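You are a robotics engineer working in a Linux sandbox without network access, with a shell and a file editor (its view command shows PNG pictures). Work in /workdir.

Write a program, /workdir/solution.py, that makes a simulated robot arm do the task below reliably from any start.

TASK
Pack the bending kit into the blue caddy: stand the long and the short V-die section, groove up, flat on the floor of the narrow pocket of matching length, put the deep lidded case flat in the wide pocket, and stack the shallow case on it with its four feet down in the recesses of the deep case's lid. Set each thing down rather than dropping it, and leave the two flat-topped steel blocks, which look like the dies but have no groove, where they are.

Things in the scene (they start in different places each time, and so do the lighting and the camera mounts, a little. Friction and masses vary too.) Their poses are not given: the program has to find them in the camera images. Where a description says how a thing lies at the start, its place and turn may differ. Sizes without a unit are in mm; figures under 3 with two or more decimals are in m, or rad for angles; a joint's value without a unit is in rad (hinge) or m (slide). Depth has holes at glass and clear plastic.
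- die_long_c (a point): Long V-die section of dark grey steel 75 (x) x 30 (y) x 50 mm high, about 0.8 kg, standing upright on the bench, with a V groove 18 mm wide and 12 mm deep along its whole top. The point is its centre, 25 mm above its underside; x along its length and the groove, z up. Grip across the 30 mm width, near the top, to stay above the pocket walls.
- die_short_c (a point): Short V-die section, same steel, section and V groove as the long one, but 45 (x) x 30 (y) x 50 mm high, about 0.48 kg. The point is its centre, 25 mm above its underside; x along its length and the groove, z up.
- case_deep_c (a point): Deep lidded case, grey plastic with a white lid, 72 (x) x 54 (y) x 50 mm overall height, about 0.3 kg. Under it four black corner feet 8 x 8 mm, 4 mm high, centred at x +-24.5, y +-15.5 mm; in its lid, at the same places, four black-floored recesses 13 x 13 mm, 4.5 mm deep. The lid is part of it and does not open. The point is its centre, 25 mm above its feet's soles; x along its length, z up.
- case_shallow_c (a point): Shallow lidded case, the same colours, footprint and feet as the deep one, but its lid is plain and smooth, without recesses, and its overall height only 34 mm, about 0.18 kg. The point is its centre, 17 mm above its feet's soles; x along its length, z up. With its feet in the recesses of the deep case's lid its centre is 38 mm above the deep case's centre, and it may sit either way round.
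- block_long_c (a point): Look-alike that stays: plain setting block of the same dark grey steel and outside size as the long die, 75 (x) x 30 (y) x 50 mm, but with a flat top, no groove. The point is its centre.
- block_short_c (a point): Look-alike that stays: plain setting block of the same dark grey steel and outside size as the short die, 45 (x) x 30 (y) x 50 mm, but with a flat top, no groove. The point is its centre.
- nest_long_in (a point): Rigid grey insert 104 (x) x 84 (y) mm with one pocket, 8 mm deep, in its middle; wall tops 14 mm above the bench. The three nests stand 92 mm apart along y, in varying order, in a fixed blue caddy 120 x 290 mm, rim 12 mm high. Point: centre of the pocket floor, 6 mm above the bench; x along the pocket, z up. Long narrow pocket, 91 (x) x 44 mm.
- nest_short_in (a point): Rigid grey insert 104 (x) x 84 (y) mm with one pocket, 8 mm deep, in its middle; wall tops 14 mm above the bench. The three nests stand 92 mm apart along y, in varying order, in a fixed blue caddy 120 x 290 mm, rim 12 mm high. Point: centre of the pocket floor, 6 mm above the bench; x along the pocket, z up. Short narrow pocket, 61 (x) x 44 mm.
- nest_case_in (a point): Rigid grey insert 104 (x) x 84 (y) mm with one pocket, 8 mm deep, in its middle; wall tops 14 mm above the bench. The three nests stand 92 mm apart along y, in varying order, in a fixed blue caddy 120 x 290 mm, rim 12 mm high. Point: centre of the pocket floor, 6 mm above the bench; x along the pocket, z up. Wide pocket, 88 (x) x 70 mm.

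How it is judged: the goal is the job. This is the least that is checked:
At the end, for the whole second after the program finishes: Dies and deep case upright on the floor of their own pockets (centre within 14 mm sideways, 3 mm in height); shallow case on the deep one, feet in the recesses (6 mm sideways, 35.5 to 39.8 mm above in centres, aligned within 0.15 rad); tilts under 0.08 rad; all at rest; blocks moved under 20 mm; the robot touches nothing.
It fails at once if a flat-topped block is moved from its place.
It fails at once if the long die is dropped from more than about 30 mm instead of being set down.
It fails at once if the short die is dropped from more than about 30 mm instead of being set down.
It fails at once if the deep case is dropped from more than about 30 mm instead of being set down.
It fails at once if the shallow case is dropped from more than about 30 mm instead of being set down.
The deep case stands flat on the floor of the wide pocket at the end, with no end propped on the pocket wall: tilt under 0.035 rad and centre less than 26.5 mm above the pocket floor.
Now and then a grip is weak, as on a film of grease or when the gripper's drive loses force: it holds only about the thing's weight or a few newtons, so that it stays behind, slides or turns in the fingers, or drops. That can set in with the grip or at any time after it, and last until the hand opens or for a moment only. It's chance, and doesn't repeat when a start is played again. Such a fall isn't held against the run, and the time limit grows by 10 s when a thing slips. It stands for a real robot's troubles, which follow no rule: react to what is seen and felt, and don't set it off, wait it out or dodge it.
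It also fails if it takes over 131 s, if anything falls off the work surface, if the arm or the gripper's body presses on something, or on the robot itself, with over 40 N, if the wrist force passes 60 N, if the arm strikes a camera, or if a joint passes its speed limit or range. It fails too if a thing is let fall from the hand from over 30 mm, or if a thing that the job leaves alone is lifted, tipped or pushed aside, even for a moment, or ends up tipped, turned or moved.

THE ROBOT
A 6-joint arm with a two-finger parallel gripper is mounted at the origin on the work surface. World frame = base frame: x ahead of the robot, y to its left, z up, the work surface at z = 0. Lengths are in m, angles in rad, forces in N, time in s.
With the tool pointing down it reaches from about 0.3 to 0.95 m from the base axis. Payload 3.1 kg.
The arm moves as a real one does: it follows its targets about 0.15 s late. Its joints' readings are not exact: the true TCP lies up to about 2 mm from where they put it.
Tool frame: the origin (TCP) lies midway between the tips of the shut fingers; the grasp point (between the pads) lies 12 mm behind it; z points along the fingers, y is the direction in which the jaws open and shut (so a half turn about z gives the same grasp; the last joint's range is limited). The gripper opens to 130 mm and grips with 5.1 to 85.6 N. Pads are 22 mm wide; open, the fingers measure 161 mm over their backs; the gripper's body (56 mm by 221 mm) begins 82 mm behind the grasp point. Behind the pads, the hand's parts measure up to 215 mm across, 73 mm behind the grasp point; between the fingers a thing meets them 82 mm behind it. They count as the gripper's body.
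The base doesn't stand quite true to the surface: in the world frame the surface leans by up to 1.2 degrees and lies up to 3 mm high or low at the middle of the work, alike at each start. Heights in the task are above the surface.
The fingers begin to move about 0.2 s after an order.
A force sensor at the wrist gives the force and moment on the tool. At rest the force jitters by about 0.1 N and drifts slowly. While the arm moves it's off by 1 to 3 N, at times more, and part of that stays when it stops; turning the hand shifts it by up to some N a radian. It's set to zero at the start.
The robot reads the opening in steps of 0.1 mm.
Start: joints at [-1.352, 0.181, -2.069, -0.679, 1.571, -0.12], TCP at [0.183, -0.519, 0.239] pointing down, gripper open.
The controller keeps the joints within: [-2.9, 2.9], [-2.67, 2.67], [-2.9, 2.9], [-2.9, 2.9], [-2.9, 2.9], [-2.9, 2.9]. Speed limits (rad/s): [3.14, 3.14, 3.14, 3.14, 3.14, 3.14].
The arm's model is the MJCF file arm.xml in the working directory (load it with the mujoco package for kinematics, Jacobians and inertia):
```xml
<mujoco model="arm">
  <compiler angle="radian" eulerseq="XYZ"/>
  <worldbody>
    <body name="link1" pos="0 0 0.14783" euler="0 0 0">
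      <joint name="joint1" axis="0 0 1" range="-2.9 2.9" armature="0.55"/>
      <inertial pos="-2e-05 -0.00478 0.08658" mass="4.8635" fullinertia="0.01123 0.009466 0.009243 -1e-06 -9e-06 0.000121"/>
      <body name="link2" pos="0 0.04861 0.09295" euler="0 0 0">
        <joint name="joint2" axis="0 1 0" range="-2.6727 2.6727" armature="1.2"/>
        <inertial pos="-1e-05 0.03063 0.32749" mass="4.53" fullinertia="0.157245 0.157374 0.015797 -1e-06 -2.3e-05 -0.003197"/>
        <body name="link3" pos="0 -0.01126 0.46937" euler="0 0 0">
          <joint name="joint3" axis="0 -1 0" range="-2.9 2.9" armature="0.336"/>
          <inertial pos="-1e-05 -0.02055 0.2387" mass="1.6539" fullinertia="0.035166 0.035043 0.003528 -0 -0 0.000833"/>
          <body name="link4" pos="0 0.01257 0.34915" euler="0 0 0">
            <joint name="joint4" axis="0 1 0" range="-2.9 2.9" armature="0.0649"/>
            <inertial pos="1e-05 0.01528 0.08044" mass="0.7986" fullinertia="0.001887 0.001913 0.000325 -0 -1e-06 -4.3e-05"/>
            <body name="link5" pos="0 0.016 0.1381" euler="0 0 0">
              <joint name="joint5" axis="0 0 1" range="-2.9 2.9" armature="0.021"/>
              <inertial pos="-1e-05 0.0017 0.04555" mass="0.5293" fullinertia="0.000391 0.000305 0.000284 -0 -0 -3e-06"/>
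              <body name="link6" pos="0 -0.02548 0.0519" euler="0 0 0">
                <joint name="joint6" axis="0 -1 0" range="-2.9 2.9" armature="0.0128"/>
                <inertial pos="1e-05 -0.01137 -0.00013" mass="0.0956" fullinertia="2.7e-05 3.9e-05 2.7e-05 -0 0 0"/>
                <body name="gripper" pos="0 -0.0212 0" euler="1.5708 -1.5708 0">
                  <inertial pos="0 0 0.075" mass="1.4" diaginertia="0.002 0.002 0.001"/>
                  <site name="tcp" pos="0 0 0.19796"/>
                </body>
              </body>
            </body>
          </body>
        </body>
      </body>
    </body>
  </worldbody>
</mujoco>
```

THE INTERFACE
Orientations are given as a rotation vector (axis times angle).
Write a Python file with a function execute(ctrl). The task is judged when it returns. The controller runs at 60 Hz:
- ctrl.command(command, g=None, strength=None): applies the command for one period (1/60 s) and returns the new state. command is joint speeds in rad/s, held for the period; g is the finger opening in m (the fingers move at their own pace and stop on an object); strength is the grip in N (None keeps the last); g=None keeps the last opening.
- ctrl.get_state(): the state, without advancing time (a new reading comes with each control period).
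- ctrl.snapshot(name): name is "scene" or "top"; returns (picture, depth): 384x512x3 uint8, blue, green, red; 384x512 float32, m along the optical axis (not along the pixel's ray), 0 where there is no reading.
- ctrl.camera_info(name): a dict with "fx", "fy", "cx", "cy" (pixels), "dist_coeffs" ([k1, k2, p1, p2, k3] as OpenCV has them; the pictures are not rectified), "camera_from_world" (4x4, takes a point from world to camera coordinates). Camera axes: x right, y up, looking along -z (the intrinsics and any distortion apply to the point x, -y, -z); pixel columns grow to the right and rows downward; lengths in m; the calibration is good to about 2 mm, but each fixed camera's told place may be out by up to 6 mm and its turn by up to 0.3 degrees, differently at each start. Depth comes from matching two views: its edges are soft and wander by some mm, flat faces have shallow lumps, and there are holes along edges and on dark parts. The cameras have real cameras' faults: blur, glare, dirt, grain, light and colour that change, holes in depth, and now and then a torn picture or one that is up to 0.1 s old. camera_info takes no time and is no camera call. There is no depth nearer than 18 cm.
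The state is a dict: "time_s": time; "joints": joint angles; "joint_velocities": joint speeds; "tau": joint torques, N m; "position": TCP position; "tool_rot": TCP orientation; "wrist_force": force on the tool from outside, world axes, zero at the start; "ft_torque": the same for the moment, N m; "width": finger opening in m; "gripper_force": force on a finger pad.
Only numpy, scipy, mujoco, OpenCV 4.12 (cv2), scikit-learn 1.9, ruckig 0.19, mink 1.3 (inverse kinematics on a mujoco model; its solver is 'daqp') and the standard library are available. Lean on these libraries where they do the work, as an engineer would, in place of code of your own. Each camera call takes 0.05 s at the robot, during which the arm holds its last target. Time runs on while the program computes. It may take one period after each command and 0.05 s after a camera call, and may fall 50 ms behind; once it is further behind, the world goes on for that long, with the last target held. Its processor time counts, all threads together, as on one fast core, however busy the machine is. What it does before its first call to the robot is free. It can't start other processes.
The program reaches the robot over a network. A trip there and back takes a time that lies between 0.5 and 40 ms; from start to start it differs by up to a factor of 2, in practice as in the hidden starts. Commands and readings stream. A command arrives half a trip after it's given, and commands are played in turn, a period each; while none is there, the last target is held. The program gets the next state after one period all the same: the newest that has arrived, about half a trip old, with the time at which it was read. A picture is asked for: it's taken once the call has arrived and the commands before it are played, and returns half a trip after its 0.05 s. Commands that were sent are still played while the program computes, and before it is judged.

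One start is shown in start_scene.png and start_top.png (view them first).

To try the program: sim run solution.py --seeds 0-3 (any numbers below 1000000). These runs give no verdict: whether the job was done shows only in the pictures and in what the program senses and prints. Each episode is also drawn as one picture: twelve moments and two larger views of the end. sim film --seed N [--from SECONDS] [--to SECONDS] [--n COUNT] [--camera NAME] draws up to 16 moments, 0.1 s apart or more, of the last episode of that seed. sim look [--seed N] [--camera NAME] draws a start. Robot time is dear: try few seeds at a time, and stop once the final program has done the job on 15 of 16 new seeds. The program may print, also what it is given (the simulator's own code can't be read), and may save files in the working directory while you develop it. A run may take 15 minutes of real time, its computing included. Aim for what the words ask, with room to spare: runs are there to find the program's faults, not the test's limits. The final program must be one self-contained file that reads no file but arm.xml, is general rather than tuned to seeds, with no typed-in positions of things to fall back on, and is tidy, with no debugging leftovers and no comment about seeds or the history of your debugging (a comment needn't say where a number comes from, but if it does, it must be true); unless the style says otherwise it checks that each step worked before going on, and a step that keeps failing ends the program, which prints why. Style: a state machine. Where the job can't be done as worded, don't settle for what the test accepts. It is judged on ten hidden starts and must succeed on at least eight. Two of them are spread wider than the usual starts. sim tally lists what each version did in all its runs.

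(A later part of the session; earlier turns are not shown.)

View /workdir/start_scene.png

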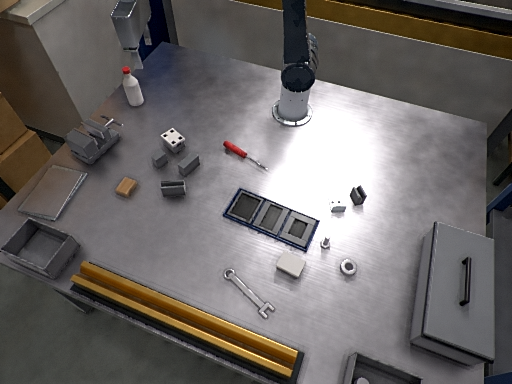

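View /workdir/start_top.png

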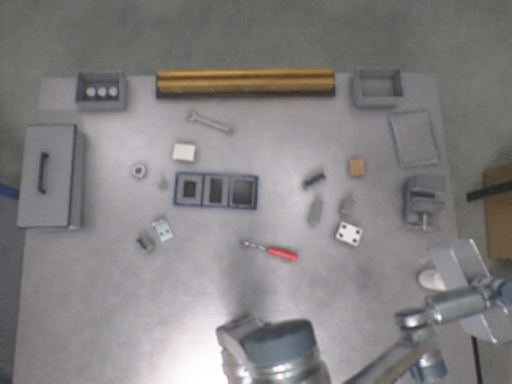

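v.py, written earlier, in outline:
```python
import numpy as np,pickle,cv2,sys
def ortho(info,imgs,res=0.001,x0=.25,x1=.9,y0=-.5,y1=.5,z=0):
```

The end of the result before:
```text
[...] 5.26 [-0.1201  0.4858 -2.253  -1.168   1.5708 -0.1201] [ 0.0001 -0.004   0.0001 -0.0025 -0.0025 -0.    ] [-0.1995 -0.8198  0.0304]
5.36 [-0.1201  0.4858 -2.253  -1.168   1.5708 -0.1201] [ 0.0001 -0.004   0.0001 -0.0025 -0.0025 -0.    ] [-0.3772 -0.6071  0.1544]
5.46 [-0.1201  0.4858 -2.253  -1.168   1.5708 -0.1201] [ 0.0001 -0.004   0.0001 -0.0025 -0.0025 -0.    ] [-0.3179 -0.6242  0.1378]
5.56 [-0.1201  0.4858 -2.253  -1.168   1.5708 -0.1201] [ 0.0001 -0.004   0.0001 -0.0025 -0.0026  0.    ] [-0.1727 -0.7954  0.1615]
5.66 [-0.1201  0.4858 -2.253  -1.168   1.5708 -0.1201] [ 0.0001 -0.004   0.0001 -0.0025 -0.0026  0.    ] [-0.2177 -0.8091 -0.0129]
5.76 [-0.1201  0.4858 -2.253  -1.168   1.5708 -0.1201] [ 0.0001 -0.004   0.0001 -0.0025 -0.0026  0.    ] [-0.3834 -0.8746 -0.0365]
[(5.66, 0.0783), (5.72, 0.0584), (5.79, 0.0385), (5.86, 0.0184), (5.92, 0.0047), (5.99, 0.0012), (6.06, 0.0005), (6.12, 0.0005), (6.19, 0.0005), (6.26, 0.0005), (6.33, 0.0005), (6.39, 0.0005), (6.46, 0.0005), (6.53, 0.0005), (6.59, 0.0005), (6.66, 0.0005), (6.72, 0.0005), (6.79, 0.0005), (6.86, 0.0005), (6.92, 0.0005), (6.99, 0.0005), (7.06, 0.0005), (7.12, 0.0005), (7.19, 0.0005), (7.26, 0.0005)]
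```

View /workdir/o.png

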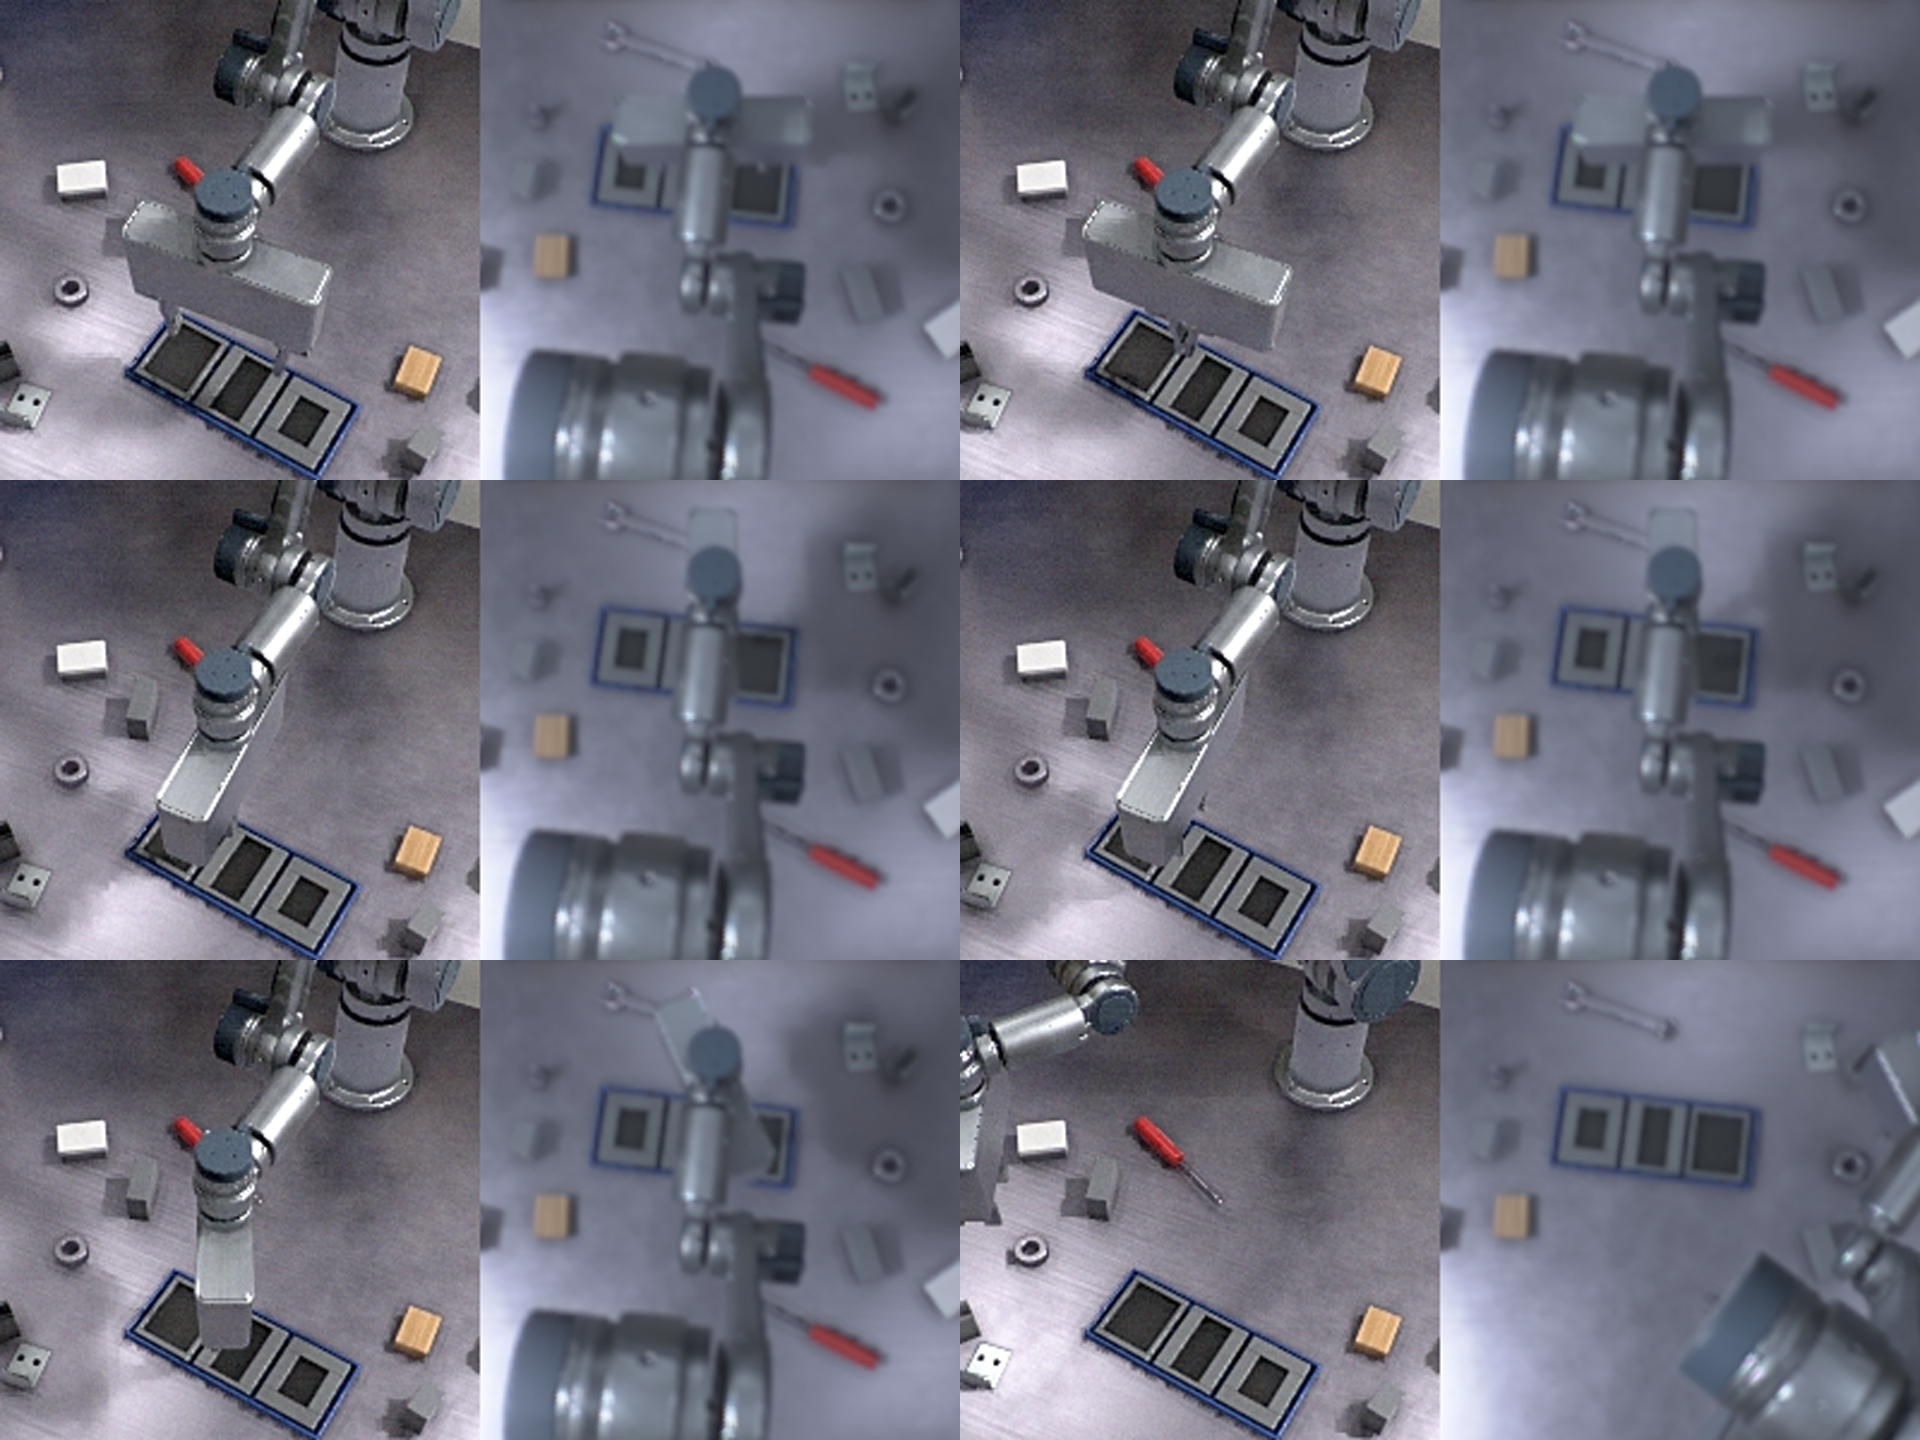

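```bash
cd /workdir; cat > v3.py <<'E'
from v import *
import warnings;warnings.simplefilter('ignore')
np.set_printoptions(precision=2,suppress=True,linewidth=220)
ims=[]
for k in range(8):
    d=pickle.load(open(f'data/cap{k}.pkl','rb'))
    for n in('top','scene'):
        D=np.array([b for a,b in d[n]]);h=(D==0).mean(0);D[D==0]=np.nan
        P=cloud(d['info'][n],np.nanmean(D,0));m=(abs(P[...,0]-.52)<.3)&(abs(P[...,1])<.52)&(abs(P[...,2])<.03)
        p=P[m];A=np.c_[p[:,0]-.55,p[:,1],np.ones(len(p))];w=np.ones(len(p),bool)
        for t in(.01,.005,.003,.003):
            c=np.linalg.lstsq(A[w],p[w,2],rcond=None)[0];w=abs(A@c-p[:,2])<t
        print(k,n,c*1000,'holes',h[m].mean().round(3),[len(np.unique(x[~np.isnan(x)])) for x in D[:2]], 'dup',[int(np.array_equal(d[n][i][1],d[n][i+1][1])) for i in range(9)])
        H=P[...,2]-c[0]*(P[...,0]-.55)-c[1]*P[...,1]-c[2]
        if k<3: ims.append(cv2.applyColorMap(np.clip(np.nan_to_num(H)/.01*255+128,0,255).astype('u1'),cv2.COLORMAP_TURBO))
        if k==0:
            for j in (0,1):
                Z=cloud(d['info'][n],D[j])[...,2]; zc=cv2.applyColorMap(np.clip((np.nan_to_num(Z)+.015)/.08*255,0,255).astype('u1'),cv2.COLORMAP_TURBO);zc[np.isnan(Z)]=0
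                ims.append(cv2.resize(zc[120:248,130:300],(512,384),interpolation=cv2.INTER_NEAREST))
ims+=[ims[0]*0]*2
cv2.imwrite('o.png',np.vstack([np.hstack(ims[i:i+3]) for i in(0,3,6,9)]))
from scipy.spatial.transform import Rotation as Rot
d=pickle.load(open('data/t1.pkl','rb'));ims=[]
for i in (1,2,3,7):
    s=pickle.load(open(f'data/t1_{i}.pkl','rb'));R=Rot.from_rotvec(s['state']['tool_rot']).as_matrix()
    im=np.zeros((600,1200,3),'u1')
    for n,col in(('top',(0,255,0)),('scene',(0,128,255))):
        D=np.array([b for a,b in s[n]]);D[D==0]=np.nan
        P=(cloud(d['info'][n],np.nanmedian(D,0)).reshape(-1,3)-s['state']['position'])@R
        P=P[(abs(P[:,0])<.06)&(abs(P[:,1])<.14)&(P[:,2]<.02)&(P[:,2]>-.27)]*2000
        for x,y,z in P.astype(int):
            im[550+z,300+y]=col;im[550+z,720+x]=col;im[300+y,1000+x]=col
        t=P[(abs(P[:,0])<35)&(abs(P[:,1])>100)&(abs(P[:,1])<190)];print(i,n,np.median(t[:,2])/2)
    ims.append(im)
cv2.imwrite('o1.png',cv2.dilate(np.vstack(ims[:3]),np.ones((2,2))))
E
python v3.py
```

View /workdir/o.png

View /workdir/o1.png

```text
0 top [ 5.91 -2.34  3.52] holes 0.007 [180064, 178995] dup [0, 0, 0, 0, 0, 0, 0, 0, 0]
0 scene [ 1.97 -0.45  3.1 ] holes 0.019 [186589, 185866] dup [0, 0, 0, 0, 0, 0, 0, 0, 0]
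1 top [ 9.47 -3.4   3.43] holes 0.019 [182438, 181041] dup [0, 0, 0, 0, 0, 0, 0, 0, 0]
1 scene [ 6.99  1.38 -3.42] holes 0.006 [186477, 186689] dup [0, 0, 0, 0, 0, 0, 0, 0, 0]
2 top [ 6.32 -7.23  3.98] holes 0.022 [181005, 180918] dup [0, 0, 0, 0, 0, 0, 0, 0, 0]
2 scene [ 8.07 -5.88 -1.55] holes 0.005 [187968, 188310] dup [0, 0, 0, 0, 0, 0, 0, 0, 0]
3 top [ 4.68 -3.99 -2.36] holes 0.006 [182575, 182818] dup [0, 0, 0, 0, 0, 0, 0, 0, 0]
3 scene [ 4.22 -2.98  3.19] holes 0.014 [186401, 187224] dup [0, 0, 0, 0, 0, 0, 0, 0, 0]
4 top [ 5.39  1.18 -2.36] holes 0.005 [183461, 182720] dup [0, 0, 0, 0, 0, 0, 0, 0, 0]
4 scene [ 7.93 -0.94 -6.81] holes 0.018 [186380, 185784] dup [0, 0, 0, 0, 0, 0, 0, 0, 0]
5 top [ 6.36 -3.74 -0.87] holes 0.015 [179294, 180658] dup [0, 0, 0, 0, 0, 0, 0, 0, 0]
5 scene [ 3.9  -5.75  2.44] holes 0.017 [186254, 185713] dup [0, 0, 0, 0, 0, 0, 0, 0, 0]
6 top [ 6.99 -8.34 -0.61] holes 0.005 [183822, 183846] dup [0, 0, 0, 0, 0, 0, 0, 0, 0]
6 scene [ 8.59 -3.91  4.19] holes 0.013 [186797, 186070] dup [0, 0, 0, 0, 0, 0, 0, 0, 0]
7 top [10.23 -4.66  1.57] holes 0.012 [181728, 182248] dup [0, 0, 0, 0, 0, 0, 0, 0, 0]
7 scene [ 3.66 -2.87  1.92] holes 0.005 [188496, 188627] dup [0, 0, 0, 0, 0, 0, 0, 0, 0]
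1 top -195.63983205011505
1 scene -198.65241886011634
2 top -195.94478464662353
2 scene -199.20833772928918
3 top -206.76415402993507
3 scene -199.06588661470104
7 top -195.65528290874818
7 scene -198.28832759025528
```

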